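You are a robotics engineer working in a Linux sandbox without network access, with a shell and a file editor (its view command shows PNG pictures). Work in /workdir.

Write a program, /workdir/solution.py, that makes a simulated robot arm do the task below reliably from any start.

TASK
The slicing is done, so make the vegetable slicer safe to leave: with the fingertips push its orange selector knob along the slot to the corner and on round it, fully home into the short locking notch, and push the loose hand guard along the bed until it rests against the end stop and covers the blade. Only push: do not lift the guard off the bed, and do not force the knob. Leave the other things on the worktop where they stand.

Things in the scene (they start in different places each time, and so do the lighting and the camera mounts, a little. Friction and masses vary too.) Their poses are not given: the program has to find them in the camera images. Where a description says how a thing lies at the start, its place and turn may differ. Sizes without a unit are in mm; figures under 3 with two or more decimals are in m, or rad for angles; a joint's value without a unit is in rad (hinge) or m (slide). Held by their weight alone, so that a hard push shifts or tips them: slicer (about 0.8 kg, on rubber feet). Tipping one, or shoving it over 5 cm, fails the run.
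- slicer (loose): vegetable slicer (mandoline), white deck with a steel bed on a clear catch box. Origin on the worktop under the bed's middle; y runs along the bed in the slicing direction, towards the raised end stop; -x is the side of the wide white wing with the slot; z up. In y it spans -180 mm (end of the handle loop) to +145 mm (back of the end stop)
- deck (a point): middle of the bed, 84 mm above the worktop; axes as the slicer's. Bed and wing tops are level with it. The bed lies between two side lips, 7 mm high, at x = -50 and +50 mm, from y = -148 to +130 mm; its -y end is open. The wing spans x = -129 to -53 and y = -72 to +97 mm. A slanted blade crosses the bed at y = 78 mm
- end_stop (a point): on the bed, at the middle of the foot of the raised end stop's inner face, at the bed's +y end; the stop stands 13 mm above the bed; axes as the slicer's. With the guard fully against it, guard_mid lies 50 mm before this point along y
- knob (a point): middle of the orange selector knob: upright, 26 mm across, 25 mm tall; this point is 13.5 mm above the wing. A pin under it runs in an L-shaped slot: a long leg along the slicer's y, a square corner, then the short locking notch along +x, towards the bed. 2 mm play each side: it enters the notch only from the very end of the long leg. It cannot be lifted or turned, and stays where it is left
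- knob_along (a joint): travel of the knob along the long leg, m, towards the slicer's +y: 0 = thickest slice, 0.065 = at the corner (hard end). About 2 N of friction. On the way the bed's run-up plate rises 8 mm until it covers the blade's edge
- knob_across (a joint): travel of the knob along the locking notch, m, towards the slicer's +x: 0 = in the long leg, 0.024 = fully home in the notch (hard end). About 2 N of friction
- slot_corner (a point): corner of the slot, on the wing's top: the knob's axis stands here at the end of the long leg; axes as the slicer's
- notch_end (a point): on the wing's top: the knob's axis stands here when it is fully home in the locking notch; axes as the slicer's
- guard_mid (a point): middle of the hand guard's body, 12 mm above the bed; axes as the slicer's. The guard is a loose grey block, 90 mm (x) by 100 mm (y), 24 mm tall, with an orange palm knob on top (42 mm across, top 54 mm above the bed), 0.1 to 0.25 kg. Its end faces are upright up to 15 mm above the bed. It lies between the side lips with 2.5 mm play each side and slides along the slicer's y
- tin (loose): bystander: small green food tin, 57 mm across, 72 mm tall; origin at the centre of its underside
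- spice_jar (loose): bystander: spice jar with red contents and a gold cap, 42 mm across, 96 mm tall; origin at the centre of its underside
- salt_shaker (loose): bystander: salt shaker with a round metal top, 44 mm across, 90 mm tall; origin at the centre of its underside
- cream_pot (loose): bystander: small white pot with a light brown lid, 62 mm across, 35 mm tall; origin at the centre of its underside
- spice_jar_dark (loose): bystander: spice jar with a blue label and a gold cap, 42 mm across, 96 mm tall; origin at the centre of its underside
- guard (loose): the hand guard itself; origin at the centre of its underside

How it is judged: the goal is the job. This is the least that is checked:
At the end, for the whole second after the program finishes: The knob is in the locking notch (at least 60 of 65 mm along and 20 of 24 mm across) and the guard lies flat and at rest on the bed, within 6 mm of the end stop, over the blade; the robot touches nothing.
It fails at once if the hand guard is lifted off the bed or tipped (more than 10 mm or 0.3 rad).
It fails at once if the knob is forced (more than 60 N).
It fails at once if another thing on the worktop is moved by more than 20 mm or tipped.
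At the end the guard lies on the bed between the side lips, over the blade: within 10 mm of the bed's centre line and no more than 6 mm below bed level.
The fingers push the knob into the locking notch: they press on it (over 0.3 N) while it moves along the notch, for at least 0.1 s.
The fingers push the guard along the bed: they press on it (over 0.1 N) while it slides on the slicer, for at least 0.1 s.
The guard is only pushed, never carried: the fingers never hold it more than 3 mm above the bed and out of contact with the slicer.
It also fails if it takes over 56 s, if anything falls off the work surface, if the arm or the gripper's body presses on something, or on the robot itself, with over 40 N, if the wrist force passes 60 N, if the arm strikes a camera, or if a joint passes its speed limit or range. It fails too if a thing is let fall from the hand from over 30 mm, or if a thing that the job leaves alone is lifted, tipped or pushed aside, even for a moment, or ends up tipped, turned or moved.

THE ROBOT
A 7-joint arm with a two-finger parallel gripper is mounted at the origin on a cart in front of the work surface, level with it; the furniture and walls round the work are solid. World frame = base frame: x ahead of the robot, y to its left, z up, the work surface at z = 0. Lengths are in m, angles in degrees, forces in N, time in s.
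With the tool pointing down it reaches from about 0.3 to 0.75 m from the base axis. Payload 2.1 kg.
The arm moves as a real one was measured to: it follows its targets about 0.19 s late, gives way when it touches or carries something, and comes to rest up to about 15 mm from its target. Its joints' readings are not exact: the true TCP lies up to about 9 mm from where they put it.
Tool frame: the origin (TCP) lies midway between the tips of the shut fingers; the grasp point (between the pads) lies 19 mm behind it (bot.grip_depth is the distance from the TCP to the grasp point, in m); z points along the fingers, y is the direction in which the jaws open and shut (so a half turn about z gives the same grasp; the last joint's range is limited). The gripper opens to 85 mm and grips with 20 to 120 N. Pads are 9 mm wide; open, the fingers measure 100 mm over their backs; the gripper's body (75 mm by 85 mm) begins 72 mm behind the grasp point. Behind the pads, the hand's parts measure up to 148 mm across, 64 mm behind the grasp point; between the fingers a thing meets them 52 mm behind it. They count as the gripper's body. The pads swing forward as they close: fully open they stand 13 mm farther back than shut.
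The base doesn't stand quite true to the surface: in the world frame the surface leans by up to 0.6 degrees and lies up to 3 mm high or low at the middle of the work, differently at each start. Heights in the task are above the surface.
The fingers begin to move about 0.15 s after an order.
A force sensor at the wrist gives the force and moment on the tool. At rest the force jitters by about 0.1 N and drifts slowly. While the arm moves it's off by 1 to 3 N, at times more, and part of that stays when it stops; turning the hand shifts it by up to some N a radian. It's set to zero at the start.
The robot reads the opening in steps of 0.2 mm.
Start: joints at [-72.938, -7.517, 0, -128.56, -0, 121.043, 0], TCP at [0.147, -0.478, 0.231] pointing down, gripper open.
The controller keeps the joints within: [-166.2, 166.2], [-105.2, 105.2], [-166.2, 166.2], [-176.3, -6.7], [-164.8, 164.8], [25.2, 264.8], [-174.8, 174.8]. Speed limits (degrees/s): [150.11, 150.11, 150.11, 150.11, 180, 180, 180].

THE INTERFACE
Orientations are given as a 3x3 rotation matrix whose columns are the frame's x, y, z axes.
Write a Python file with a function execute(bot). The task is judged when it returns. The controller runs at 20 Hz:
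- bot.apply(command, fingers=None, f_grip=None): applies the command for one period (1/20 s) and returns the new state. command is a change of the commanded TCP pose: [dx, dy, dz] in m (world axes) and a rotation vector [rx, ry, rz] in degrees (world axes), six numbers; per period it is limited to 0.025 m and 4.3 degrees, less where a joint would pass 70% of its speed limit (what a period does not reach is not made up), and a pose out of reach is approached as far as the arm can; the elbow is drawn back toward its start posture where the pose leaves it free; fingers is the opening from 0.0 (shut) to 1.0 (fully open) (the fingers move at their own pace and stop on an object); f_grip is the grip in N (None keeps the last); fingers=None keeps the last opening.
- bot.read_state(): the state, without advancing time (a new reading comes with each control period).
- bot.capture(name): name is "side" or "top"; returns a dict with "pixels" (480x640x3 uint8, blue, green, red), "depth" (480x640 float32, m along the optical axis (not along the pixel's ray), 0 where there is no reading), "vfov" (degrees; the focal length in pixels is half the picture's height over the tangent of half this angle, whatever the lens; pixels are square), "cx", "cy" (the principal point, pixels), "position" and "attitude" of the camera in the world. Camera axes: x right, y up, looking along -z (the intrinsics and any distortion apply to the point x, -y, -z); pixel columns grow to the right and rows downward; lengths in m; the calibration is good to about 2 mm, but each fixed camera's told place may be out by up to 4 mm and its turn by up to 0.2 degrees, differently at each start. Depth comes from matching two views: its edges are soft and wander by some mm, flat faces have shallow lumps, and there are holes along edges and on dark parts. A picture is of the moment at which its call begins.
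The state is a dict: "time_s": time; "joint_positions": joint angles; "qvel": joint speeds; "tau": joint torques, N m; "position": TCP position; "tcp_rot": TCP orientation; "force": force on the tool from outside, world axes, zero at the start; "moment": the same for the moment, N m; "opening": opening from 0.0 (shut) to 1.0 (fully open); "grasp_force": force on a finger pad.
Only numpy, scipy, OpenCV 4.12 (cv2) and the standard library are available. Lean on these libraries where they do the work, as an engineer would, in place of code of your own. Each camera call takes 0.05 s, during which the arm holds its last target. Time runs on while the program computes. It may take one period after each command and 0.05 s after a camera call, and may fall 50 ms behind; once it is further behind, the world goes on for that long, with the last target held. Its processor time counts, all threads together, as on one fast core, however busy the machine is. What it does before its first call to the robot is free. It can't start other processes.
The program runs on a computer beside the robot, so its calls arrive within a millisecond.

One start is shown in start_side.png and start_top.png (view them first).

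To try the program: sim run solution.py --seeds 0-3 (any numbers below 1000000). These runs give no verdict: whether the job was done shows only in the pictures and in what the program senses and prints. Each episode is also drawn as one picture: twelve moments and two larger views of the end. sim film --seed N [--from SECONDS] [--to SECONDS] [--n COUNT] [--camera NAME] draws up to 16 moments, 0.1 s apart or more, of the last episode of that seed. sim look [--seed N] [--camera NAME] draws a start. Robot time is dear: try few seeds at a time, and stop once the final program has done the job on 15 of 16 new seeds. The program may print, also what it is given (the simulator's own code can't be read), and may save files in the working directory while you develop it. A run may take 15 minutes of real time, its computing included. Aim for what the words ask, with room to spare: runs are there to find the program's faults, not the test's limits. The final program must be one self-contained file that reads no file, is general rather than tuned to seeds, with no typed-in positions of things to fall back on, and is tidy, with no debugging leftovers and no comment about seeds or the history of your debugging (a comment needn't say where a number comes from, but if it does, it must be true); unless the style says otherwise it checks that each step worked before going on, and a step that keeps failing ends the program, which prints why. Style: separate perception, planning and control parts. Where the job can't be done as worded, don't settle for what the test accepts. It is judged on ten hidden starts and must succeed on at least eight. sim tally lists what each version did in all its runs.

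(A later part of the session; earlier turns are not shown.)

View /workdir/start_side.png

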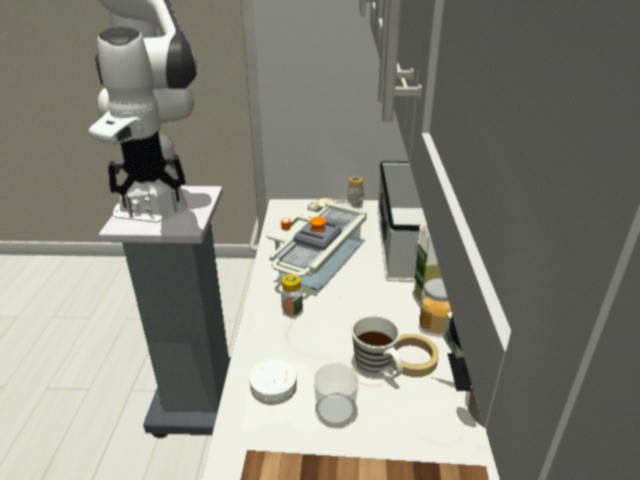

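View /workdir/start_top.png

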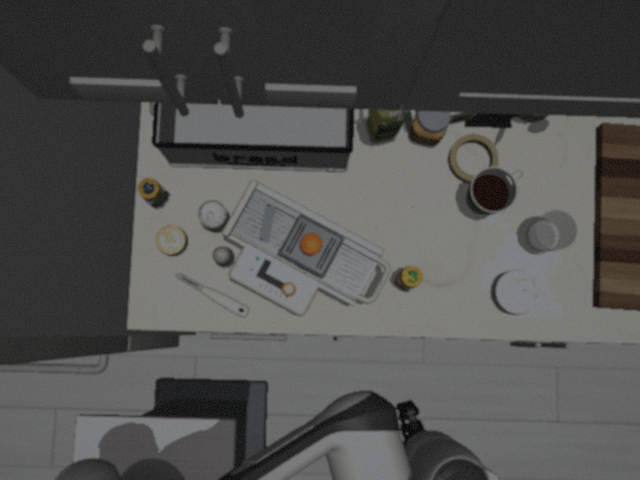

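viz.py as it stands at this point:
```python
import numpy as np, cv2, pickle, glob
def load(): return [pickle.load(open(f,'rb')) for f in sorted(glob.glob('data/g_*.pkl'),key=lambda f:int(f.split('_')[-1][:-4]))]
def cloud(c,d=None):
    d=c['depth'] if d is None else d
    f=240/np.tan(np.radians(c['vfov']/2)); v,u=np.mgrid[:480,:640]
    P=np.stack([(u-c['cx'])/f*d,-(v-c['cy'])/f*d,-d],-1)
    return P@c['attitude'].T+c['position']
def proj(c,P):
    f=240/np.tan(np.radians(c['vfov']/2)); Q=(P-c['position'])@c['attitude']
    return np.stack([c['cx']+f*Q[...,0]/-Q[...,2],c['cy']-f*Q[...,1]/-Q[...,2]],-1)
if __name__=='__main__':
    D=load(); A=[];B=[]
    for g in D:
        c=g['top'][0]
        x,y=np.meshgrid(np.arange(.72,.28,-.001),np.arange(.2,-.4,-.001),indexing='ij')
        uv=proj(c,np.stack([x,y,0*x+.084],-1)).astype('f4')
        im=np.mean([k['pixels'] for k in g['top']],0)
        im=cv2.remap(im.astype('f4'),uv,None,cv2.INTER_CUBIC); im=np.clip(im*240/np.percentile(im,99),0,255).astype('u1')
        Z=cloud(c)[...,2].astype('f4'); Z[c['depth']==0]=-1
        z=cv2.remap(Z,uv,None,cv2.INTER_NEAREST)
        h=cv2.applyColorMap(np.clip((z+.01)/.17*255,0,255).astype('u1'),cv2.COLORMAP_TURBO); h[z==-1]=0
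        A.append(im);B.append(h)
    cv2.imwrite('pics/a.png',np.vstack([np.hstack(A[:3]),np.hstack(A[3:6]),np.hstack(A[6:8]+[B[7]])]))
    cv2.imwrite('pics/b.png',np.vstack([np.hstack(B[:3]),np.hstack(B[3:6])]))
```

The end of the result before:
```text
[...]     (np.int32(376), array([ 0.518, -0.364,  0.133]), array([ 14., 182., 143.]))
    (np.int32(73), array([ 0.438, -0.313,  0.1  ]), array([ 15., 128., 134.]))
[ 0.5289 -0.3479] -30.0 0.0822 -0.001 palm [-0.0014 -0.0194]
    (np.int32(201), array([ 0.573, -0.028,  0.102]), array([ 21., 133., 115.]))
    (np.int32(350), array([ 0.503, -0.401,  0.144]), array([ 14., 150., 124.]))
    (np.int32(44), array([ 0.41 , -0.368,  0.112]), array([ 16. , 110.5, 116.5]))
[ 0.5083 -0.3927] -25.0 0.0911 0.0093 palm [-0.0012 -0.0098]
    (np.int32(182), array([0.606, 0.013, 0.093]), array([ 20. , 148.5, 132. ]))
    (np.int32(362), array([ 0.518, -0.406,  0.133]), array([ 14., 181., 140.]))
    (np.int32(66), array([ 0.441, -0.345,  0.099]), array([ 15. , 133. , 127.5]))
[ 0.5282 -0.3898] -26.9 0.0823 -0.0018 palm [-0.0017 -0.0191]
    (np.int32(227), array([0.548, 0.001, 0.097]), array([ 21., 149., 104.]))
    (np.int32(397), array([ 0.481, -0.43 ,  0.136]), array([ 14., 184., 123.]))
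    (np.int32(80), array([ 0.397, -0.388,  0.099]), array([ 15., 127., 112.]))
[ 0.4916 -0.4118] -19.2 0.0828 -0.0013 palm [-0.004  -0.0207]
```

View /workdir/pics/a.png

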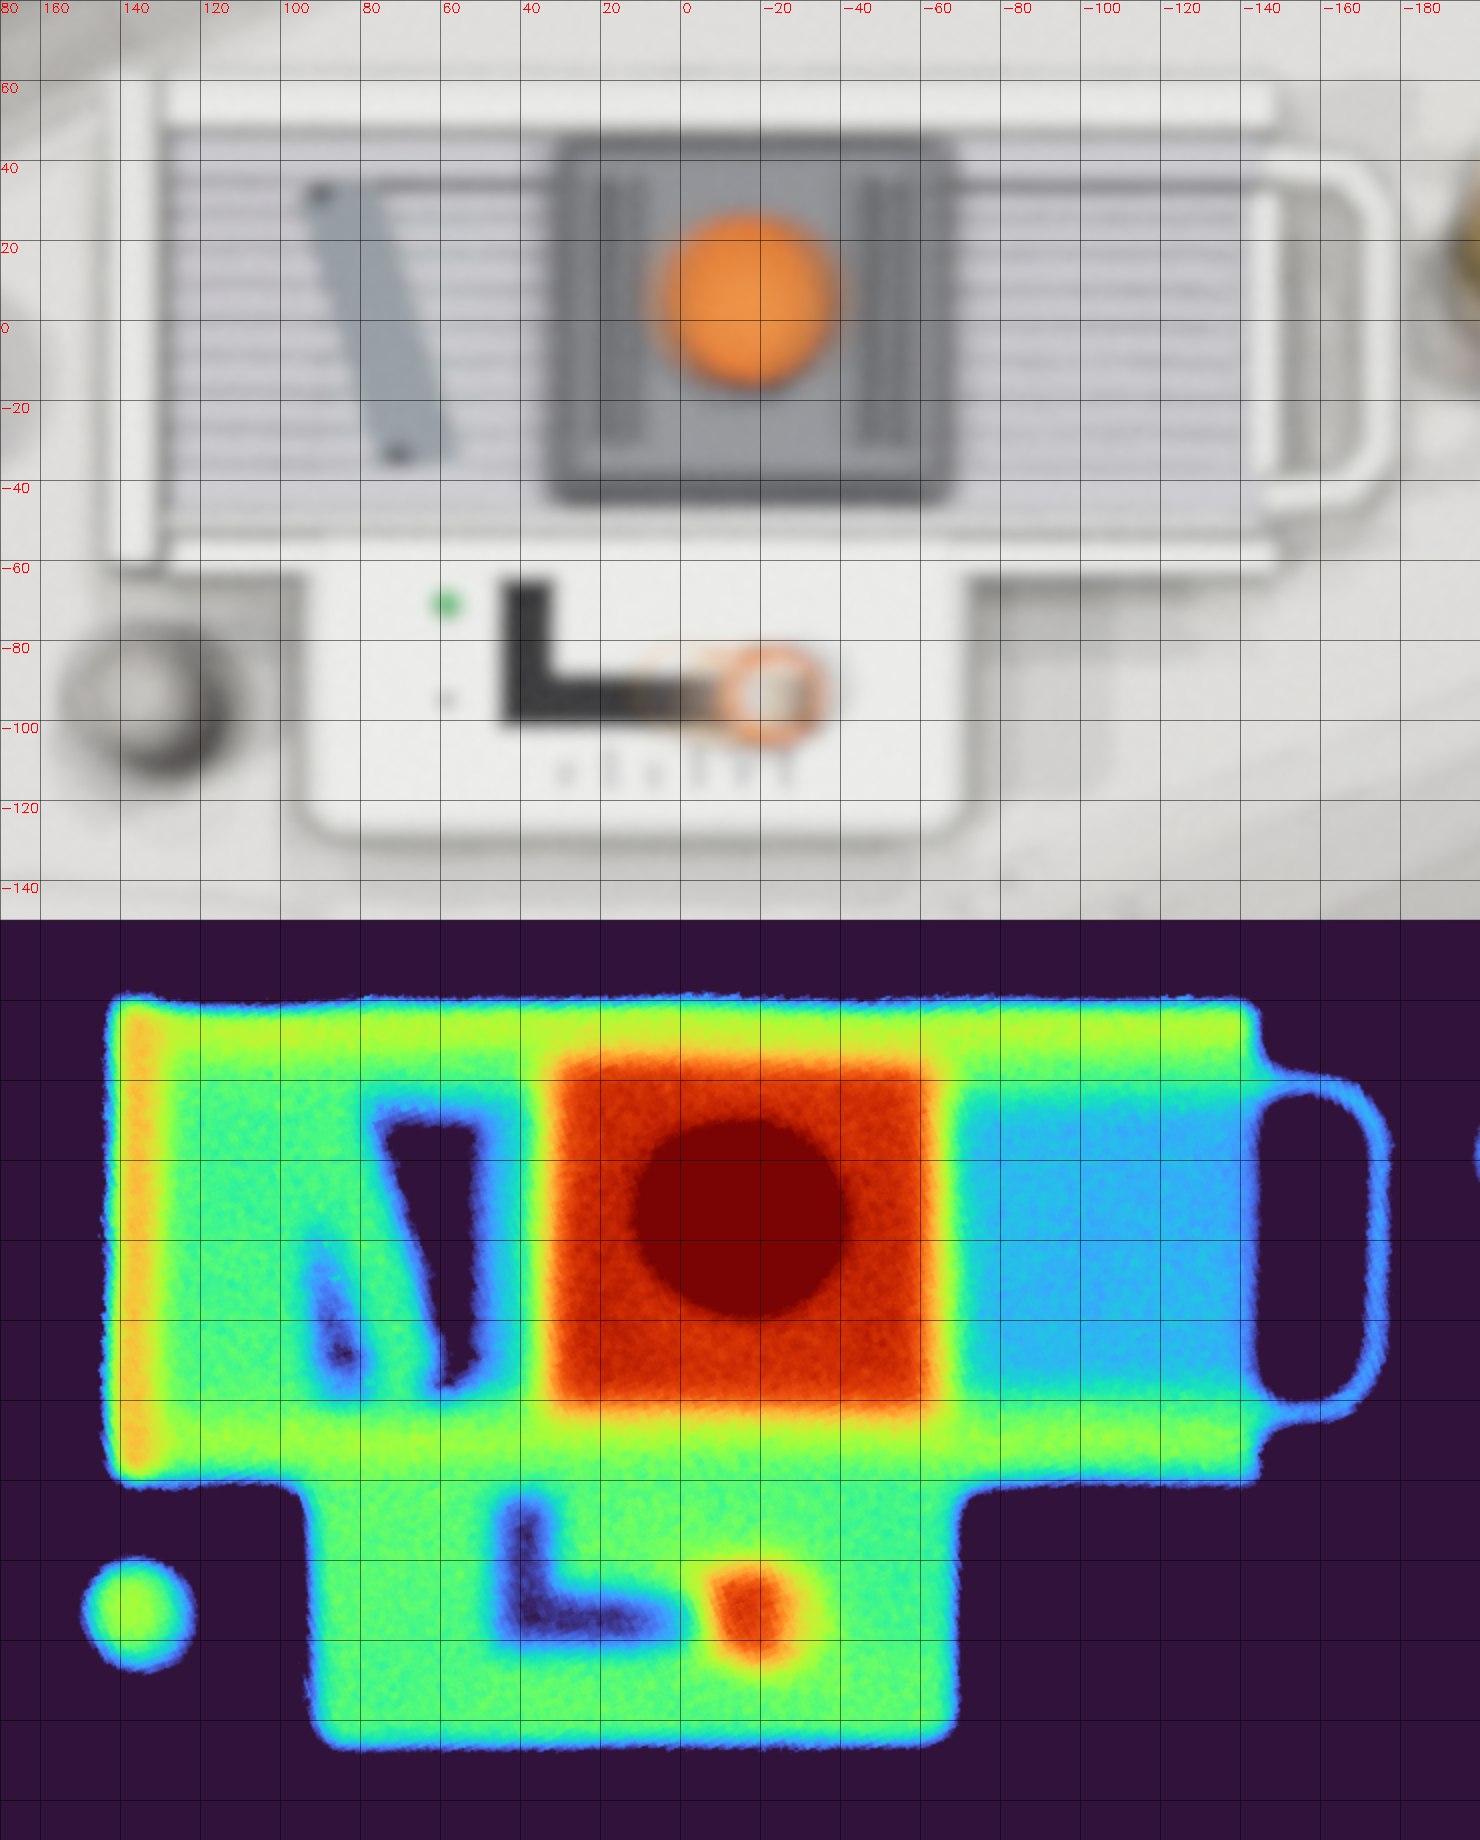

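```bash
cd /workdir; cat > exp1.py <<'E'
import numpy as np, cv2, pickle
from scipy.optimize import least_squares
from scipy.special import expit
from scipy.spatial.transform import Rotation as Rot
def cloud(c,d):
    f=240/np.tan(np.radians(c['vfov']/2)); v,u=np.mgrid[:480,:640]
    return np.stack([(u-c['cx'])/f*d,-(v-c['cy'])/f*d,-d],-1)@c['attitude'].T+c['position']
def R(a): return np.array([[np.cos(a),-np.sin(a)],[np.sin(a),np.cos(a)]])
def box(q,x0,x1,y0,y1): return np.minimum(np.minimum(q[...,0]-x0,x1-q[...,0]),np.minimum(q[...,1]-y0,y1-q[...,1]))
def execute(bot):
    log=[];caps={}
    def snap(n): caps[n]=dict(state=bot.read_state(),top=[bot.capture('top') for _ in range(2)],side=[bot.capture('side') for _ in range(2)])
    snap('start'); c=caps['start']['top'][0]; d=c['depth']
    P=cloud(c,d); hsv=cv2.cvtColor(c['pixels'],cv2.COLOR_BGR2HSV)
    m=(hsv[...,0]<19)&(hsv[...,1]>100)&(P[...,2]>.12)&(P[...,2]<.16)&(P[...,0]<.6)&(P[...,1]>-.5)
    palm=np.median(P[m],0)
    near=(np.linalg.norm(P[...,:2]-palm[:2],axis=-1)<.22)&(d>0)
    z0=np.median(P[near&(P[...,2]>.07)&(P[...,2]<.1),2])
    r=cloud(c,np.ones_like(d))[near]-c['position']; Q=(c['position']+r*((z0-c['position'][2])/r[:,2])[:,None])[::3,:2]
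    occ=(P[near,2]>z0-.025)[::3]*1.
    def res(p):
        q=(Q-p[:2])@R(p[2]); s=np.maximum(box(q,-.062,.062,-.148,.145),box(q,-.129,0,-.072,.097))
        return expit(s/.003)-occ
    p=least_squares(res,[*palm[:2],-.35],loss='soft_l1',f_scale=.3).x
    W=lambda x,y,z: np.r_[R(p[2])@[x,y]+p[:2],z0+z]
    s=bot.read_state(); print(s['time_s'])
    cmd=s['position'].copy(); Rc=Rot.from_matrix(s['tcp_rot'])
    ey=np.r_[R(p[2])[:,1],0]; ez=np.array([0,0,-1.]); Rg=Rot.from_matrix(np.c_[-ey,np.cross(ez,-ey),ez])
    def step(dp,dr=np.zeros(3),tag=''):
        nonlocal cmd
        cmd=cmd+dp; s=bot.apply(np.r_[dp,dr],fingers=0.07,f_grip=20); log.append(dict(s,cmd=cmd.copy(),tag=tag)); return s
    def move(t,T,dr=np.zeros(3),tag=''):
        n=int(T*20); u=np.linspace(0,1,n+1); w=np.diff(u*u*(3-2*u)); D=t-cmd
        for k in w: step(D*k,dr*k,tag)
    def wait(n,tag=''):
        for _ in range(n): s=step(np.zeros(3),tag=tag)
        return s
    move(W(-.095,-.06,.07),2.5,(Rg*Rc.inv()).as_rotvec(degrees=True),'go'); wait(20,'w'); snap('a')
    move(W(-.095,-.06,.03),1,tag='down'); wait(15,'w'); snap('b')
    f0=bot.read_state()['force']
    for i in range(110):
        s=step(np.array([0,0,-.0005]),tag='touch')
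        if s['force'][2]-f0[2]>5: break
    wait(10,'w'); snap('c'); zt=s['position'][2]
    move(cmd+[0,0,.016],1,tag='up'); s=wait(10,'w'); snap('d'); f0=s['force']
    for i in range(130):
        s=step(ey*.001,tag='push')
        if (f0-s['force'])@ey>5.5: break
    wait(10,'w'); snap('e')
    move(cmd-ey*.02,1,tag='back');wait(10,'w');move(cmd+[0,0,.05],1,tag='up');wait(10,'w');snap('f')
    pickle.dump(dict(log=log,caps=caps,p=p,z0=z0,Rg=Rg.as_matrix()),open('/workdir/data/e1.pkl','wb'))
E
sim run exp1.py --seeds 0
cat > show1.py <<'E'
from viz import *
from scipy.spatial.transform import Rotation as Rot
np.set_printoptions(precision=1,suppress=True,linewidth=200)
E=pickle.load(open('data/e1.pkl','rb')); p=E['p']; Rs=Rot.from_euler('z',p[2]).as_matrix(); o=np.r_[p[:2],E['z0']]
for i,s in enumerate(E['log']):
    if i%3==0: print(f"{s['time_s']:.2f} {s['tag']:6}",(s['cmd']-o)@Rs*1e3,(s['position']-s['cmd'])@Rs*1e3,s['force']@Rs,Rot.from_matrix(s['tcp_rot']@E['Rg'].T).as_rotvec(degrees=True))
T=[]
for n in 'abcdef':
    g=E['caps'][n]; row=[]
    for cam in('side','top'):
        c=g[cam][0]; uv=proj(c,g['state']['position']); u,v=uv.astype(int)
        im=cv2.resize(c['pixels'][v-60:v+30,u-45:u+45],None,fx=3.3,fy=3.3,interpolation=cv2.INTER_CUBIC); cv2.circle(im,tuple(((uv-[u-45,v-60]+.5)*3.3).astype(int)),2,(0,0,255),-1)
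        row.append(im)
        if cam=='side':
            d=c['depth'][v-60:v+30,u-45:u+45]; dd=np.linalg.norm(c['position']-g['state']['position'])
            h=cv2.applyColorMap(np.clip((d-dd+.15)/.25*255,0,255).astype('u1'),cv2.COLORMAP_TURBO);h[d==0]=0
            row.append(cv2.resize(h,None,fx=3.3,fy=3.3,interpolation=0))
    T.append(np.vstack(row))
cv2.imwrite('pics/a.png',np.hstack(T))
E
python3 show1.py
```

View /workdir/pics/a.png

```text
seed 0: ran (23.81 s, 0.06 s of it while the program computed)
  peaks (forces smoothed over 0.04 s; joint_speed as a share of its limit): {'wrist_N': 6.57, 'joint_speed': 0.24}
  printed:
    0.2583
seed 0 drawn, picture: /workdir/pics/film_9_0.png
1 run
0.31 go     [-258.1 -298.2  140.8] [-0.2 -0.3  0.1] [ 0.1 -0.  -0.1] [ 0.2 -0.  40. ]
0.46 go     [-255.3 -294.2  139.6] [-3.  -4.3  1.3] [ 0.1 -0.2 -0.1] [ 0.2 -0.  40. ]
0.61 go     [-249.6 -285.8  137.1] [ -7.8 -11.4   3.3] [-0.6 -0.3  0.1] [ 0.2  0.  39.8]
0.76 go     [-241.3 -273.7  133.5] [-12.1 -17.2   4.6] [-1.1 -1.5  0.8] [ 0.5  0.1 38.8]
0.91 go     [-230.9 -258.5  129. ] [-14.5 -21.    5.1] [ 0.3 -0.7 -0.7] [ 0.9  0.2 37.1]
1.06 go     [-218.8 -240.9  123.8] [-15.6 -24.4   5.1] [ 0.   0.5 -0. ] [ 1.1  0.5 34.9]
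1.21 go     [-205.5 -221.4  118. ] [-16.6 -27.3   4.9] [ 1.3  1.3 -0.5] [ 1.1  0.7 32.2]
1.36 go     [-191.3 -200.6  111.8] [-17.2 -29.    5. ] [ 0.6  1.6 -1.1] [ 1.1  0.8 29.1]
1.51 go     [-176.6 -179.3  105.4] [-17.8 -29.4   5.6] [ 2.3  0.9 -0.6] [ 1.   0.9 25.7]
1.66 go     [-162.  -157.9   99.1] [-18.5 -28.7   6.7] [2.8 0.2 0.7] [ 0.8  1.  22.2]
1.81 go     [-147.8 -137.2   92.9] [-19.5 -27.3   8.4] [ 2.   0.6 -0.9] [ 0.5  1.  18.7]
1.96 go     [-134.5 -117.6   87.1] [-19.7 -25.4   9.3] [ 4.4 -0.5 -0.3] [ 0.2  1.1 15.2]
2.11 go     [-122.4 -100.    81.9] [-19.  -22.9   8.8] [3.4 0.2 0.2] [ 0.1  1.  11.8]
2.26 go     [-112.   -84.8   77.4] [-18.4 -19.3   6.8] [4.4 0.6 0.6] [0.1 0.9 8.7]
2.41 go     [-103.7  -72.7   73.8] [-17.7 -14.7   4.3] [ 4.9  0.2 -0.6] [0.2 0.8 6. ]
2.56 go     [-98.  -64.3  71.3] [-16.   -9.5   2.4] [ 4.4 -0.2  0.2] [0.3 0.7 3.7]
2.71 go     [-95.2 -60.3  70.1] [-12.6  -3.8   0.9] [ 4.4  0.  -0.8] [0.4 0.6 2. ]
2.86 w      [-95. -60.  70.] [-8.7  1.8 -0.6] [ 5.  -0.5 -0. ] [0.5 0.5 1.1]
3.01 w      [-95. -60.  70.] [-7.3  3.4 -1.1] [ 4.8 -0.7  0. ] [0.6 0.5 0.8]
3.16 w      [-95. -60.  70.] [-7.2  2.6 -1.1] [ 4.7 -0.7 -0.5] [0.6 0.5 0.6]
3.31 w      [-95. -60.  70.] [-7.3  2.1 -1. ] [ 5.  -0.7 -0.3] [0.6 0.4 0.6]
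3.46 w      [-95. -60.  70.] [-7.2  2.2 -0.9] [ 4.8 -0.5  0. ] [0.6 0.4 0.6]
3.61 w      [-95. -60.  70.] [-7.1  2.4 -0.9] [ 4.6 -0.6 -0.3] [0.6 0.4 0.6]
3.76 w      [-95. -60.  70.] [-7.1  2.5 -0.9] [ 4.8 -0.6 -0.2] [0.6 0.4 0.6]
4.11 down   [-95.  -60.   67.6] [-7.1  2.6  1.5] [ 4.8 -0.5  0. ] [0.6 0.4 0.6]
4.26 down   [-95.  -60.   61.4] [-6.7  2.6  6.8] [ 5.1 -0.8  0.3] [0.7 0.3 0.6]
4.41 down   [-95. -60.  53.] [-5.4  2.6 11.5] [ 4.3 -0.2  0.3] [0.7 0.3 0.5]
4.56 down   [-95.  -60.   44.1] [-3.6  2.6 13.5] [ 5.   0.3 -0.3] [0.8 0.2 0.5]
4.71 down   [-95.  -60.   36.3] [-2.4  2.6 12.3] [ 4.8 -1.2  0.3] [1.  0.2 0.4]
4.86 down   [-95.  -60.   31.1] [-2.2  2.6  8.4] [ 5.3 -0.9 -0.4] [1.1 0.2 0.4]
5.01 w      [-95. -60.  30.] [-2.1  2.7  3. ] [ 5.3 -0.7 -0.3] [1.1 0.2 0.4]
5.16 w      [-95. -60.  30.] [-1.9  2.7  0.4] [ 4.6 -1.  -0.6] [1.2 0.3 0.4]
5.31 w      [-95. -60.  30.] [-1.7  2.6  0.2] [ 4.9 -0.8 -0.2] [1.1 0.2 0.4]
5.46 w      [-95. -60.  30.] [-1.7  2.6  0.2] [ 4.8 -0.9 -0. ] [1.1 0.2 0.4]
5.61 w      [-95. -60.  30.] [-1.7  2.6  0.2] [ 4.9 -0.5  0.1] [1.1 0.3 0.4]
5.96 touch  [-95.  -60.   29.5] [-1.7  2.5  0.7] [ 4.7 -0.5 -0.2] [1.1 0.3 0.4]
6.11 touch  [-95. -60.  28.] [-1.6  2.4  2.2] [ 4.8 -0.7  0.2] [1.1 0.3 0.4]
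6.26 touch  [-95.  -60.   26.5] [-1.5  2.3  3.4] [ 4.7 -0.8  0.1] [1.  0.2 0.4]
6.41 touch  [-95. -60.  25.] [-1.5  2.3  3.7] [ 4.9 -0.5 -0.1] [1.  0.2 0.4]
6.56 touch  [-95.  -60.   23.5] [-1.6  2.4  3.5] [ 4.7 -1.2 -0.2] [1.  0.2 0.4]
6.71 touch  [-95. -60.  22.] [-1.6  2.4  3.3] [ 4.9 -0.5  0.1] [1.  0.2 0.4]
6.86 touch  [-95.  -60.   20.5] [-1.6  2.4  3.3] [ 4.8 -0.7  0.2] [1.  0.2 0.4]
7.01 touch  [-95. -60.  19.] [-1.6  2.4  3.3] [ 4.8 -0.7  0.3] [1.  0.2 0.4]
7.16 touch  [-95.  -60.   17.5] [-1.6  2.3  3.4] [ 4.7 -0.1  0.5] [1.  0.2 0.4]
7.31 touch  [-95. -60.  16.] [-1.6  2.3  3.4] [ 5.  -0.4 -0. ] [1.  0.2 0.4]
7.46 touch  [-95.  -60.   14.5] [-1.6  2.3  3.4] [ 4.6 -0.4  0.1] [1.  0.2 0.4]
7.61 touch  [-95. -60.  13.] [-1.6  2.3  3.4] [ 4.9 -0.5 -0.2] [1.  0.2 0.4]
7.76 touch  [-95.  -60.   11.5] [-1.6  2.3  3.4] [ 4.8 -0.3  0.1] [1.  0.3 0.4]
7.91 touch  [-95. -60.  10.] [-1.5  2.3  3.4] [ 4.7 -0.3  0.2] [1.  0.3 0.4]
8.06 touch  [-95.  -60.    8.5] [-1.5  2.3  3.3] [ 4.9 -0.4 -0.2] [1.  0.3 0.4]
8.21 touch  [-95. -60.   7.] [-1.5  2.3  3.3] [ 4.5 -0.5  0.3] [1.  0.3 0.4]
8.36 touch  [-95.  -60.    5.5] [-1.5  2.2  3.4] [ 4.9 -1.2  0.1] [1.  0.3 0.4]
8.51 touch  [-95. -60.   4.] [-1.5  2.2  3.4] [ 4.6 -0.2 -0. ] [1.  0.3 0.4]
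8.66 touch  [-95.  -60.    2.5] [-1.5  2.2  3.4] [ 5.  -1.  -0.4] [1.  0.3 0.4]
8.81 touch  [-95. -60.   1.] [-1.5  2.2  3.4] [ 5.  -0.6 -0.1] [1.  0.3 0.4]
8.96 touch  [-95.  -60.   -0.5] [-1.5  2.2  3.4] [ 5.  -0.8  0.1] [1.  0.3 0.4]
9.11 touch  [-95. -60.  -2.] [-1.5  2.2  3.3] [ 4.6 -0.9  0.1] [1.  0.3 0.4]
9.26 touch  [-95.  -60.   -3.5] [-1.4  2.1  3.5] [ 3.6 -0.3  4.3] [1.  0.3 0.4]
9.41 touch  [-95. -60.  -5.] [-1.4  2.1  5. ] [ 3.3 -0.1  4.2] [1.  0.3 0.4]
9.56 touch  [-95.  -60.   -6.5] [-1.4  2.1  6.5] [3.4 0.1 4.2] [1.  0.3 0.4]
9.71 touch  [-95. -60.  -8.] [-1.4  2.1  8. ] [3.  0.1 5. ] [1.  0.3 0.4]
9.86 w      [-95. -60.  -8.] [-1.4  2.1  7.9] [ 2.4 -0.1  5.9] [0.9 0.3 0.4]
10.01 w      [-95. -60.  -8.] [-1.4  2.1  7.9] [2.7 0.  6.1] [0.9 0.3 0.4]
10.16 w      [-95. -60.  -8.] [-1.4  2.1  7.9] [2.7 0.1 6.1] [0.9 0.3 0.4]
10.51 up     [-95.  -60.   -7.6] [-1.4  2.1  7.5] [2.7 0.2 6.3] [0.9 0.3 0.4]
10.66 up     [-95.  -60.   -5.5] [-1.4  2.1  5.4] [2.9 0.  6.3] [0.9 0.3 0.4]
10.81 up     [-95.  -60.   -2.4] [-1.4  2.1  2.3] [2.7 0.  6.4] [0.9 0.3 0.4]
10.96 up     [-95.  -60.    1.2] [-1.4  2.1 -1.2] [2.8 0.  4.5] [0.9 0.3 0.4]
11.11 up     [-95.  -60.    4.5] [-1.3  2.1 -4.5] [ 2.7 -0.   2.8] [0.9 0.3 0.4]
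11.26 up     [-95. -60.   7.] [-1.3  2.1 -6.9] [ 4.5 -0.8  0.7] [0.9 0.3 0.4]
11.41 up     [-95. -60.   8.] [-1.2  1.9 -7.6] [ 5.1 -0.9 -0.2] [0.9 0.3 0.4]
11.56 w      [-95. -60.   8.] [-0.9  1.7 -6.9] [ 4.7 -0.8  0.2] [0.8 0.2 0.4]
11.71 w      [-95. -60.   8.] [-0.7  1.6 -6.4] [ 4.8 -0.6  0.2] [0.8 0.2 0.4]
11.86 w      [-95. -60.   8.] [-0.7  1.6 -6.4] [ 4.8 -0.4  0.2] [0.8 0.2 0.4]
12.21 push   [-95. -58.   8.] [-0.7 -0.4 -6.4] [ 4.7 -0.8  0.2] [0.8 0.2 0.4]
12.36 push   [-95. -55.   8.] [-0.4 -2.5 -6.4] [ 5.  -0.4 -0.4] [0.8 0.2 0.5]
12.51 push   [-95. -52.   8.] [ 0.3 -3.  -6.3] [ 4.5 -0.1 -0.3] [0.8 0.2 0.5]
12.66 push   [-95. -49.   8.] [ 1.2 -3.3 -6.2] [ 4.6 -1.8  0.2] [0.7 0.2 0.5]
12.81 push   [-95. -46.   8.] [ 1.3 -5.9 -6.1] [ 4.2 -2.3 -0.2] [0.7 0.2 0.4]
12.96 push   [-95. -43.   8.] [ 1.5 -8.3 -6.1] [ 4.  -3.1  0.2] [0.7 0.2 0.3]
13.11 push   [-95. -40.   8.] [ 1.7 -9.2 -6.2] [ 3.5 -2.8 -0.1] [0.7 0.2 0.3]
13.26 push   [-95. -37.   8.] [ 1.7 -9.4 -6.2] [ 3.5 -2.9  0. ] [0.7 0.3 0.3]
13.41 push   [-95. -34.   8.] [ 1.6 -9.4 -6.1] [ 3.8 -3.1 -0.2] [0.7 0.3 0.3]
13.56 push   [-95. -31.   8.] [ 1.6 -9.5 -6.1] [ 3.4 -3.1 -0.1] [0.7 0.3 0.3]
13.71 push   [-95. -28.   8.] [ 1.6 -9.7 -6.1] [ 3.6 -3.3 -0.1] [0.7 0.3 0.3]
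13.86 push   [-95. -25.   8.] [ 1.5 -9.8 -6.1] [ 3.4 -3.3 -0.2] [0.7 0.4 0.3]
14.01 push   [-95. -22.   8.] [  1.5 -10.   -6.1] [ 3.6 -3.2  0.2] [0.7 0.4 0.3]
14.16 push   [-95. -19.   8.] [  1.5 -10.1  -6. ] [ 3.8 -2.7 -0.1] [0.8 0.4 0.3]
14.31 push   [-95. -16.   8.] [  1.4 -10.2  -6. ] [ 3.8 -3.  -0. ] [0.8 0.4 0.3]
14.46 push   [-95. -13.   8.] [  1.4 -10.2  -6. ] [ 4.1 -3.2 -0.3] [0.8 0.5 0.3]
14.61 push   [-95. -10.   8.] [  1.4 -10.2  -6. ] [ 4.1 -3.3 -0.1] [0.8 0.5 0.3]
14.76 push   [-95.  -7.   8.] [  1.4 -10.1  -5.9] [ 4.  -3.1 -0.2] [0.8 0.5 0.3]
14.91 push   [-95.  -4.   8.] [  1.4 -10.1  -5.9] [ 3.8 -3.5 -0.6] [0.8 0.5 0.3]
15.06 push   [-95.  -1.   8.] [  1.3 -10.   -5.9] [ 3.8 -2.8 -0. ] [0.8 0.5 0.3]
15.21 push   [-95.   2.   8.] [  1.3 -10.   -5.9] [ 4.  -3.3 -0.3] [0.8 0.6 0.3]
15.36 push   [-95.   5.   8.] [  1.3 -10.   -5.9] [ 4.5 -3.3 -0.5] [0.8 0.6 0.3]
15.51 push   [-95.   8.   8.] [ 1.3 -9.9 -5.8] [ 4.2 -3.3 -0.3] [0.8 0.6 0.3]
15.66 push   [-95.  11.   8.] [ 1.3 -9.9 -5.8] [ 4.9 -3.1 -0.7] [0.8 0.6 0.3]
15.81 push   [-95.  14.   8.] [ 1.3 -9.9 -5.8] [ 4.3 -3.2 -0.2] [0.8 0.6 0.3]
15.96 push   [-95.  17.   8.] [ 1.3 -9.9 -5.8] [ 4.2 -2.9 -0.6] [0.9 0.6 0.3]
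16.11 push   [-95.  20.   8.] [ 1.3 -9.8 -5.8] [ 4.3 -3.1 -0.3] [0.9 0.7 0.3]
16.26 push   [-95.  23.   8.] [  1.2 -10.   -5.7] [ 4.6 -3.6 -0.5] [0.9 0.7 0.3]
16.41 push   [-95.  26.   8.] [  1.5 -10.8  -5.6] [ 4.6 -4.1 -0.5] [0.8 0.7 0.2]
16.56 push   [-95.  29.   8.] [  1.9 -11.1  -5.6] [ 4.9 -3.9 -0.9] [0.8 0.7 0.2]
16.71 push   [-95.  32.   8.] [  2.2 -11.   -5.5] [ 4.9 -3.3 -0.7] [0.8 0.7 0.2]
16.86 push   [-95.  35.   8.] [  2.4 -10.9  -5.5] [ 5.6 -3.7 -0.7] [0.8 0.7 0.2]
17.01 push   [-95.  38.   8.] [  2.6 -10.9  -5.5] [ 5.6 -3.9 -0.7] [0.8 0.7 0.2]
17.16 push   [-95.  41.   8.] [  2.6 -10.9  -5.5] [ 5.  -3.4 -0.4] [0.8 0.7 0.2]
17.31 push   [-95.  44.   8.] [  2.7 -10.9  -5.5] [ 5.  -3.9 -1.1] [0.8 0.7 0.2]
17.46 push   [-95.  47.   8.] [  2.7 -11.   -5.4] [ 5.3 -3.6 -1.2] [0.8 0.8 0.2]
17.61 push   [-95.  50.   8.] [  2.7 -11.   -5.4] [ 5.1 -3.2 -1.1] [0.8 0.8 0.2]
17.76 push   [-95.  53.   8.] [  2.7 -11.2  -5.4] [ 5.1 -4.  -1. ] [0.8 0.8 0.2]
17.91 push   [-95.  56.   8.] [  2.7 -11.6  -5.4] [ 5.2 -3.6 -1.1] [0.8 0.8 0.2]
18.06 push   [-95.  59.   8.] [  2.6 -11.7  -5.4] [ 5.4 -4.  -1. ] [0.8 0.8 0.1]
18.21 push   [-95.  62.   8.] [  2.6 -11.7  -5.4] [ 5.  -4.4 -1.2] [0.8 0.8 0.1]
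18.36 push   [-95.  65.   8.] [  2.6 -11.7  -5.4] [ 5.4 -4.  -0.3] [0.8 0.8 0.1]
18.51 push   [-95.  68.   8.] [  2.6 -11.7  -5.4] [ 5.1 -3.9 -0.8] [0.8 0.8 0.1]
18.66 w      [-95.  70.   8.] [  2.6 -10.7  -5.3] [ 5.5 -3.9 -1.2] [0.8 0.9 0.1]
18.81 w      [-95.  70.   8.] [ 2.6 -8.5 -5.3] [ 5.4 -3.6 -0.6] [0.7 0.9 0.1]
18.96 w      [-95.  70.   8.] [ 2.5 -8.  -5.3] [ 5.4 -4.4 -0.7] [0.7 0.9 0.1]
19.11 w      [-95.  70.   8.] [ 2.5 -8.  -5.3] [ 5.5 -4.5 -0.7] [0.7 0.9 0.1]
19.46 back   [-95.   68.8   8. ] [ 2.5 -6.7 -5.3] [ 5.3 -4.4 -0.7] [0.7 0.9 0.1]
19.61 back   [-95.   65.7   8. ] [ 2.5 -3.7 -5.3] [ 5.4 -4.  -1.1] [0.7 0.9 0.1]
19.76 back   [-95.   61.5   8. ] [ 2.5 -0.1 -5.3] [ 5.3 -2.4 -0.8] [0.7 0.9 0.1]
19.91 back   [-95.  57.   8.] [ 2.5  3.6 -5.2] [ 5.2 -1.  -0.5] [ 0.7  0.9 -0. ]
20.06 back   [-95.   53.1   8. ] [ 2.5  5.9 -5. ] [ 5.1 -0.5 -0.5] [ 0.7  0.9 -0.2]
20.21 back   [-95.   50.6   8. ] [ 2.4  5.5 -4.9] [ 4.7 -0.7  0.1] [ 0.7  0.8 -0.5]
20.36 w      [-95.  50.   8.] [ 2.2  3.4 -4.9] [ 4.7 -0.9 -0.2] [ 0.7  0.9 -0.8]
20.51 w      [-95.  50.   8.] [ 2.2  2.5 -4.9] [ 5.1 -0.6 -0.2] [ 0.7  0.9 -1. ]
20.66 w      [-95.  50.   8.] [ 2.1  2.4 -4.9] [ 5.  -0.6 -0.3] [ 0.7  0.9 -1. ]
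20.81 w      [-95.  50.   8.] [ 2.1  2.4 -4.9] [ 5.  -0.7 -0.3] [ 0.7  0.9 -1. ]
20.96 up     [-95.  50.  11.] [ 2.2  2.4 -7.9] [ 5.2 -0.6 -0.2] [ 0.7  0.9 -1. ]
21.11 up     [-95.   50.   18.8] [  2.8   2.3 -14.4] [ 5.6 -0.4  0.1] [ 0.6  0.7 -1. ]
21.26 up     [-95.   50.   29.3] [  5.    2.1 -19.9] [ 5.9 -0.6 -0.1] [ 0.3  0.2 -1. ]
21.41 up     [-95.   50.   40.4] [  5.    1.9 -22.6] [4.5 0.3 0.1] [ 0.2  0.  -1. ]
21.56 up     [-95.   50.   50.2] [  3.7   1.9 -21.5] [ 4.2 -0.5 -0.5] [ 0.1 -0.1 -1. ]
21.71 up     [-95.   50.   56.6] [  2.9   1.9 -16.8] [ 4.8 -1.  -0.2] [ 0.  -0.2 -1. ]
21.86 w      [-95.  50.  58.] [ 2.5  1.8 -9.8] [ 5.6 -0.7  0.8] [-0.  -0.3 -1. ]
22.01 w      [-95.  50.  58.] [ 2.2  1.8 -6.3] [ 4.9 -0.4  0.3] [-0.  -0.3 -1. ]
22.16 w      [-95.  50.  58.] [ 1.9  1.7 -6.1] [ 4.8 -0.6 -0.2] [-0.  -0.3 -1. ]
22.31 w      [-95.  50.  58.] [ 1.8  1.7 -6.2] [ 5.  -0.6 -0.2] [-0.  -0.3 -1. ]
```

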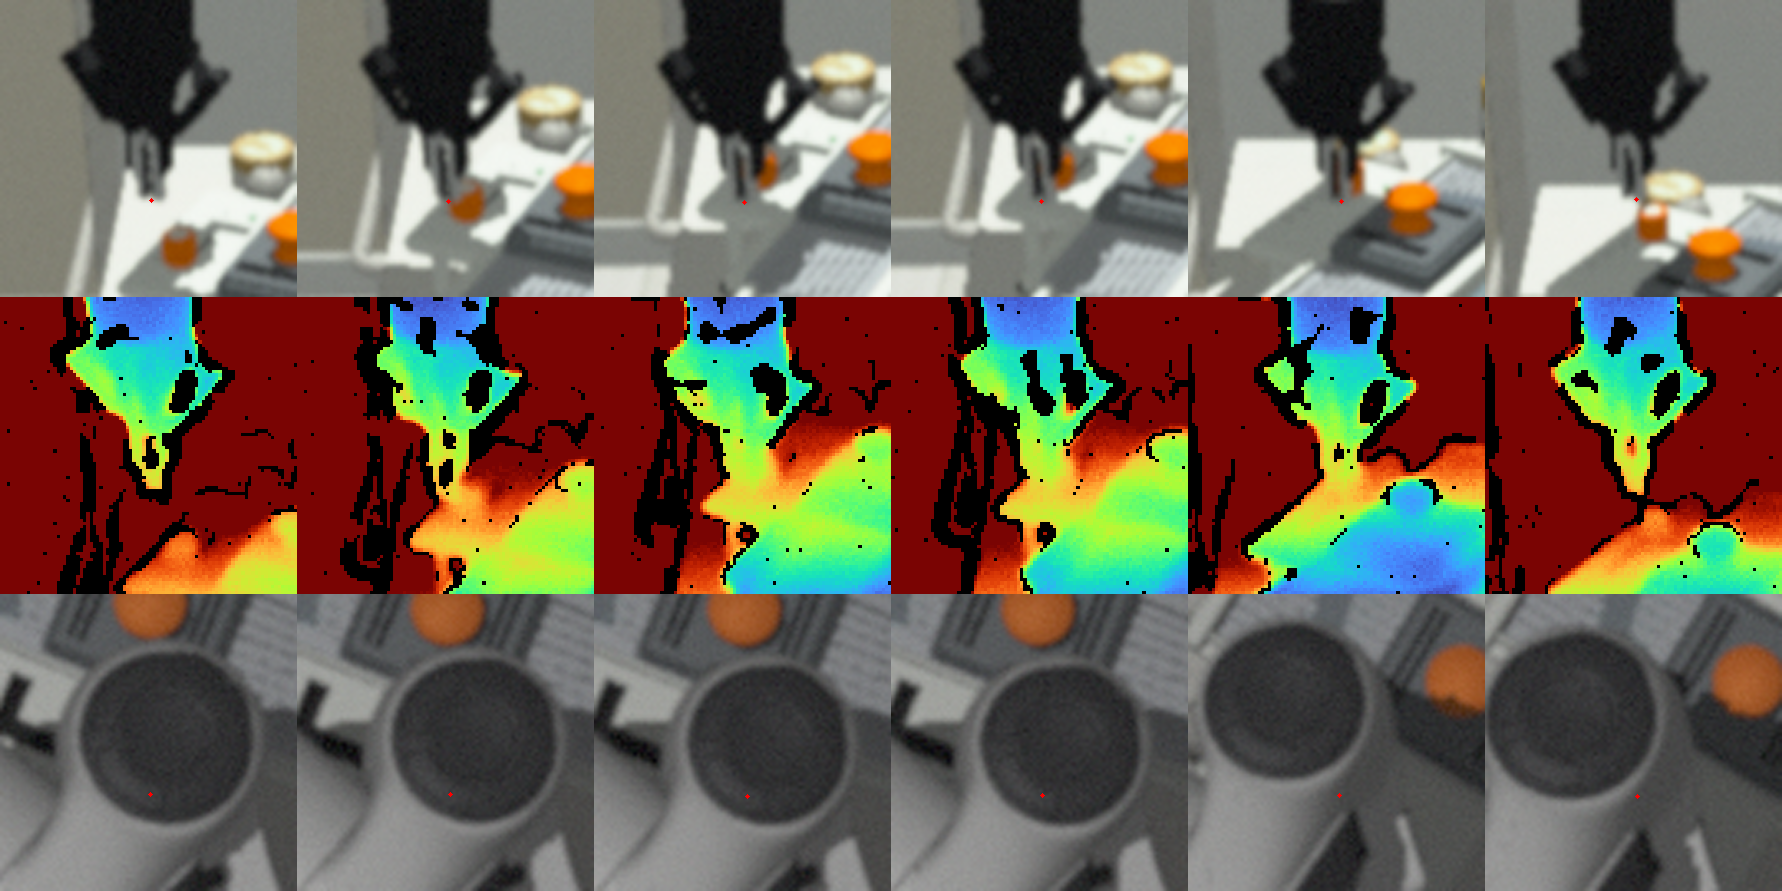

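View /workdir/pics/film_9_0.png

```bash
cd /workdir; cat > show2.py <<'E'
from viz import *
from scipy.spatial.transform import Rotation as Rot
np.set_printoptions(precision=2,suppress=True,linewidth=200)
E=pickle.load(open('data/e1.pkl','rb')); p=E['p']; Rs=Rot.from_euler('z',p[2]).as_matrix(); o=np.r_[p[:2],E['z0']]
for i,s in enumerate(E['log']):
    t=s['time_s']
    if 12.2<t<13.3 or 15.9<t<16.9 or 9.0<t<9.4: print(f"{t:.2f} {s['tag']:6}",(s['position']-o)@Rs*1e3,s['force']@Rs,s['moment']@Rs,s['opening'])
cv2.imwrite('pics/a.png',np.vstack([np.hstack([E['caps'][n][c][0]['pixels'] for n in ('start','a','f')]) for c in('top','side')]))
E
python3 show2.py
```

View /workdir/pics/a.png

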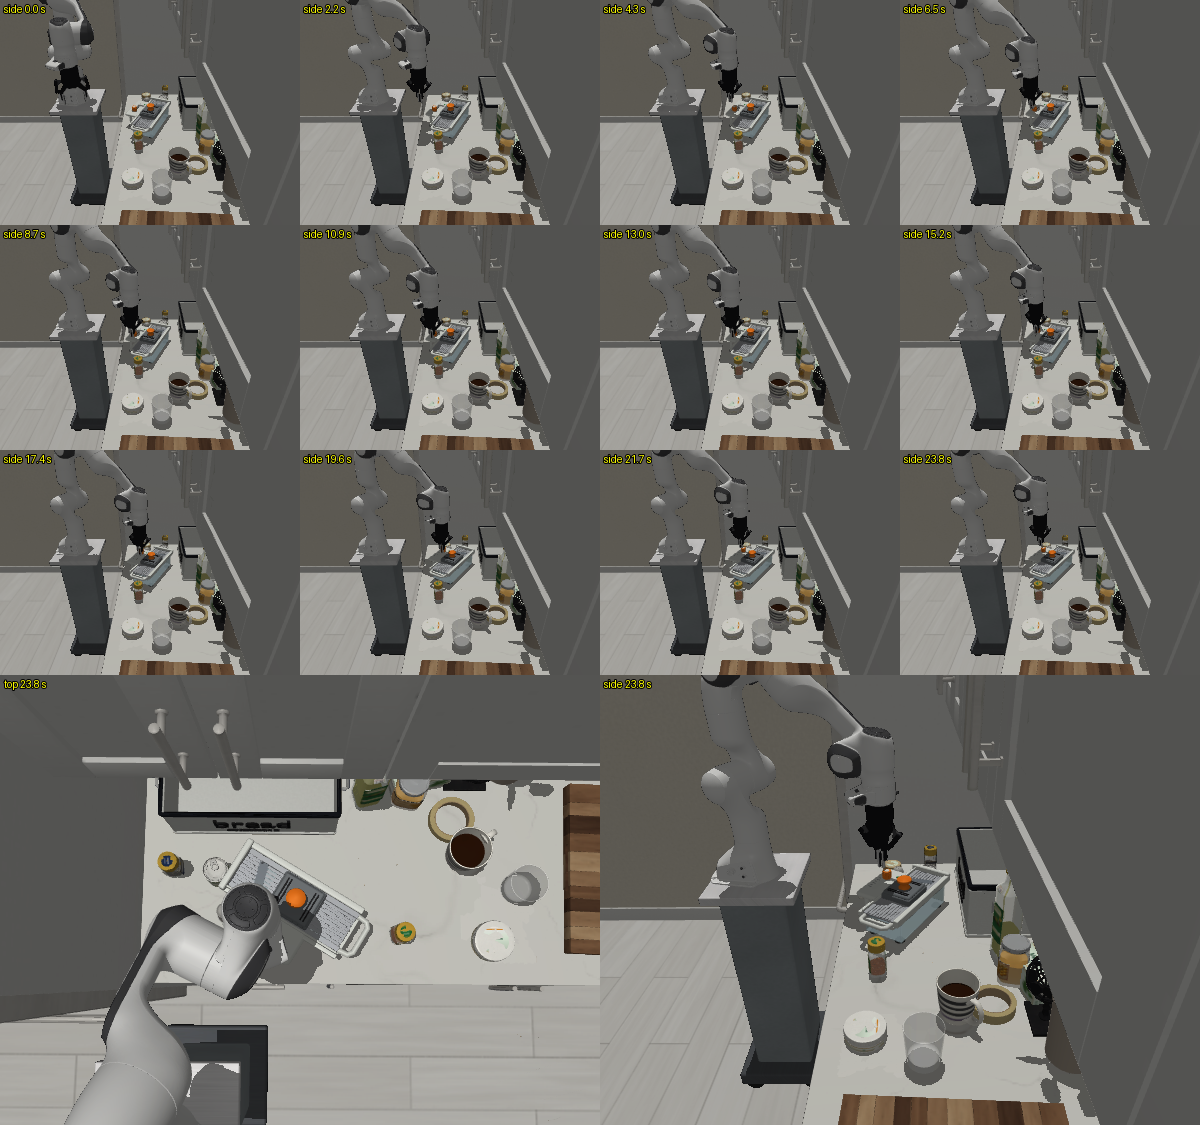

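```text
9.01 touch  [-96.52 -57.82   2.36] [ 4.88 -0.58  0.28] [-0.08 -0.22 -0.02] 0.06969555035128805
9.06 touch  [-96.52 -57.83   1.86] [ 4.59 -0.82  0.08] [-0.05 -0.21  0.  ] 0.06969555035128805
9.11 touch  [-96.53 -57.83   1.35] [ 4.62 -0.91  0.07] [-0.06 -0.21  0.01] 0.06969555035128805
9.16 touch  [-96.52 -57.83   0.85] [ 4.98 -0.52  0.1 ] [-0.06 -0.21  0.01] 0.06969555035128805
9.21 touch  [-96.51 -57.84   0.36] [ 4.69 -1.16 -0.25] [-0.08 -0.22 -0.  ] 0.06969555035128805
9.26 touch  [-96.43 -57.86   0.02] [ 3.64 -0.26  4.3 ] [0.12 0.2  0.02] 0.06969555035128805
9.31 touch  [-96.43 -57.85   0.01] [ 3.38 -0.48  4.15] [0.05 0.22 0.02] 0.06969555035128805
9.36 touch  [-96.43 -57.86   0.01] [ 3.22 -0.01  4.06] [0.1  0.21 0.01] 0.06969555035128805
12.21 push   [-95.7  -58.35   1.61] [ 4.65 -0.78  0.2 ] [-0.05 -0.22  0.01] 0.06969555035128805
12.26 push   [-95.67 -58.24   1.61] [ 4.84 -0.42 -0.02] [-0.07 -0.2  -0.01] 0.06969555035128805
12.31 push   [-95.59 -57.95   1.61] [ 4.75 -0.76  0.07] [-0.06 -0.2   0.01] 0.06969555035128805
12.36 push   [-95.44 -57.46   1.62] [ 4.96 -0.4  -0.35] [-0.07 -0.22  0.01] 0.06969555035128805
12.41 push   [-95.24 -56.77   1.62] [ 4.27 -0.57 -0.13] [-0.06 -0.21  0.01] 0.06969555035128805
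12.46 push   [-94.99 -55.94   1.64] [ 4.3  -0.53  0.15] [-0.08 -0.21  0.01] 0.06969555035128805
12.51 push   [-94.71 -55.03   1.67] [ 4.51 -0.07 -0.28] [-0.06 -0.22  0.01] 0.06969555035128805
12.56 push   [-94.41 -54.07   1.72] [ 4.69 -0.17 -0.03] [-0.07 -0.22  0.01] 0.06969555035128805
12.61 push   [-94.11 -53.12   1.77] [ 4.53 -0.27  0.06] [-0.04 -0.2   0.01] 0.06969555035128805
12.66 push   [-93.84 -52.27   1.83] [ 4.63 -1.79  0.19] [-0.44 -0.08  0.02] 0.06969555035128805
12.71 push   [-93.71 -51.88   1.88] [ 4.24 -2.56 -0.1 ] [-0.62 -0.02  0.05] 0.06969555035128805
12.76 push   [-93.7  -51.87   1.9 ] [ 4.13 -2.72  0.01] [-0.61 -0.01  0.04] 0.06969555035128805
12.81 push   [-93.7  -51.88   1.9 ] [ 4.16 -2.29 -0.19] [-0.64 -0.02  0.04] 0.06969555035128805
12.86 push   [-93.67 -51.78   1.9 ] [ 3.96 -3.01 -0.32] [-0.69  0.01  0.04] 0.06969555035128805
12.91 push   [-93.62 -51.59   1.9 ] [ 3.99 -3.16 -0.29] [-0.7   0.04  0.03] 0.06969555035128805
12.96 push   [-93.52 -51.25   1.91] [ 3.97 -3.1   0.17] [-0.72  0.08  0.04] 0.06969555035128805
13.01 push   [-93.4  -50.73   1.89] [ 4.   -3.42 -0.01] [-0.72  0.13  0.04] 0.06969555035128805
13.06 push   [-93.32 -50.05   1.85] [ 3.55 -3.1   0.03] [-0.72  0.18  0.06] 0.06969555035128805
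13.11 push   [-93.3  -49.24   1.79] [ 3.47 -2.77 -0.06] [-0.72  0.19  0.07] 0.06969555035128805
13.16 push   [-93.3  -48.34   1.76] [ 3.63 -3.13  0.38] [-0.72  0.18  0.05] 0.06969555035128805
13.21 push   [-93.31 -47.38   1.76] [ 3.67 -3.17  0.23] [-0.72  0.17  0.06] 0.06969555035128805
13.26 push   [-93.32 -46.4    1.79] [ 3.45 -2.93  0.03] [-0.71  0.17  0.04] 0.06969555035128805
15.91 push   [-93.73   6.12   2.22] [ 4.25 -2.56 -0.67] [-0.71 -0.05  0.05] 0.06969555035128805
15.96 push   [-93.74   7.13   2.22] [ 4.22 -2.87 -0.57] [-0.72 -0.07  0.05] 0.06969555035128805
16.01 push   [-93.74   8.13   2.23] [ 3.98 -3.04  0.04] [-0.73 -0.07  0.05] 0.06969555035128805
16.06 push   [-93.74   9.15   2.23] [ 4.78 -3.12 -0.31] [-0.73 -0.07  0.04] 0.06969555035128805
16.11 push   [-93.74  10.15   2.24] [ 4.31 -3.09 -0.29] [-0.73 -0.07  0.04] 0.06969555035128805
16.16 push   [-93.75  11.16   2.24] [ 4.26 -2.99 -0.36] [-0.71 -0.07  0.05] 0.06969555035128805
16.21 push   [-93.75  12.16   2.25] [ 4.47 -3.42 -0.59] [-0.73 -0.06  0.03] 0.06969555035128805
16.26 push   [-93.76  13.04   2.27] [ 4.61 -3.61 -0.55] [-0.88 -0.1   0.05] 0.06969555035128805
16.31 push   [-93.71  13.72   2.33] [ 4.75 -4.04 -0.46] [-0.88 -0.16  0.05] 0.06969555035128805
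16.36 push   [-93.6   14.41   2.4 ] [ 5.05 -3.76 -0.64] [-0.87 -0.18  0.04] 0.06969555035128805
16.41 push   [-93.49  15.18   2.43] [ 4.56 -4.1  -0.48] [-0.87 -0.22  0.04] 0.06969555035128805
16.46 push   [-93.37  16.03   2.43] [ 4.85 -3.97 -0.46] [-0.86 -0.25  0.05] 0.06969555035128805
16.51 push   [-93.24  16.95   2.42] [ 4.9  -3.36 -0.59] [-0.88 -0.24  0.05] 0.06969555035128805
16.56 push   [-93.11  17.92   2.43] [ 4.86 -3.9  -0.9 ] [-0.9  -0.26  0.04] 0.06969555035128805
16.61 push   [-92.99  18.92   2.43] [ 5.17 -3.59 -0.94] [-0.87 -0.27  0.05] 0.06969555035128805
16.66 push   [-92.88  19.96   2.45] [ 4.95 -3.58 -0.61] [-0.88 -0.28  0.03] 0.06969555035128805
16.71 push   [-92.79  20.99   2.46] [ 4.93 -3.29 -0.66] [-0.87 -0.3   0.03] 0.06969555035128805
16.76 push   [-92.71  22.03   2.47] [ 4.83 -3.39 -0.71] [-0.87 -0.31  0.05] 0.06969555035128805
16.81 push   [-92.64  23.07   2.48] [ 5.06 -3.37 -0.66] [-0.87 -0.31  0.04] 0.06969555035128805
16.86 push   [-92.58  24.09   2.49] [ 5.57 -3.74 -0.67] [-0.87 -0.34  0.03] 0.06969555035128805
```

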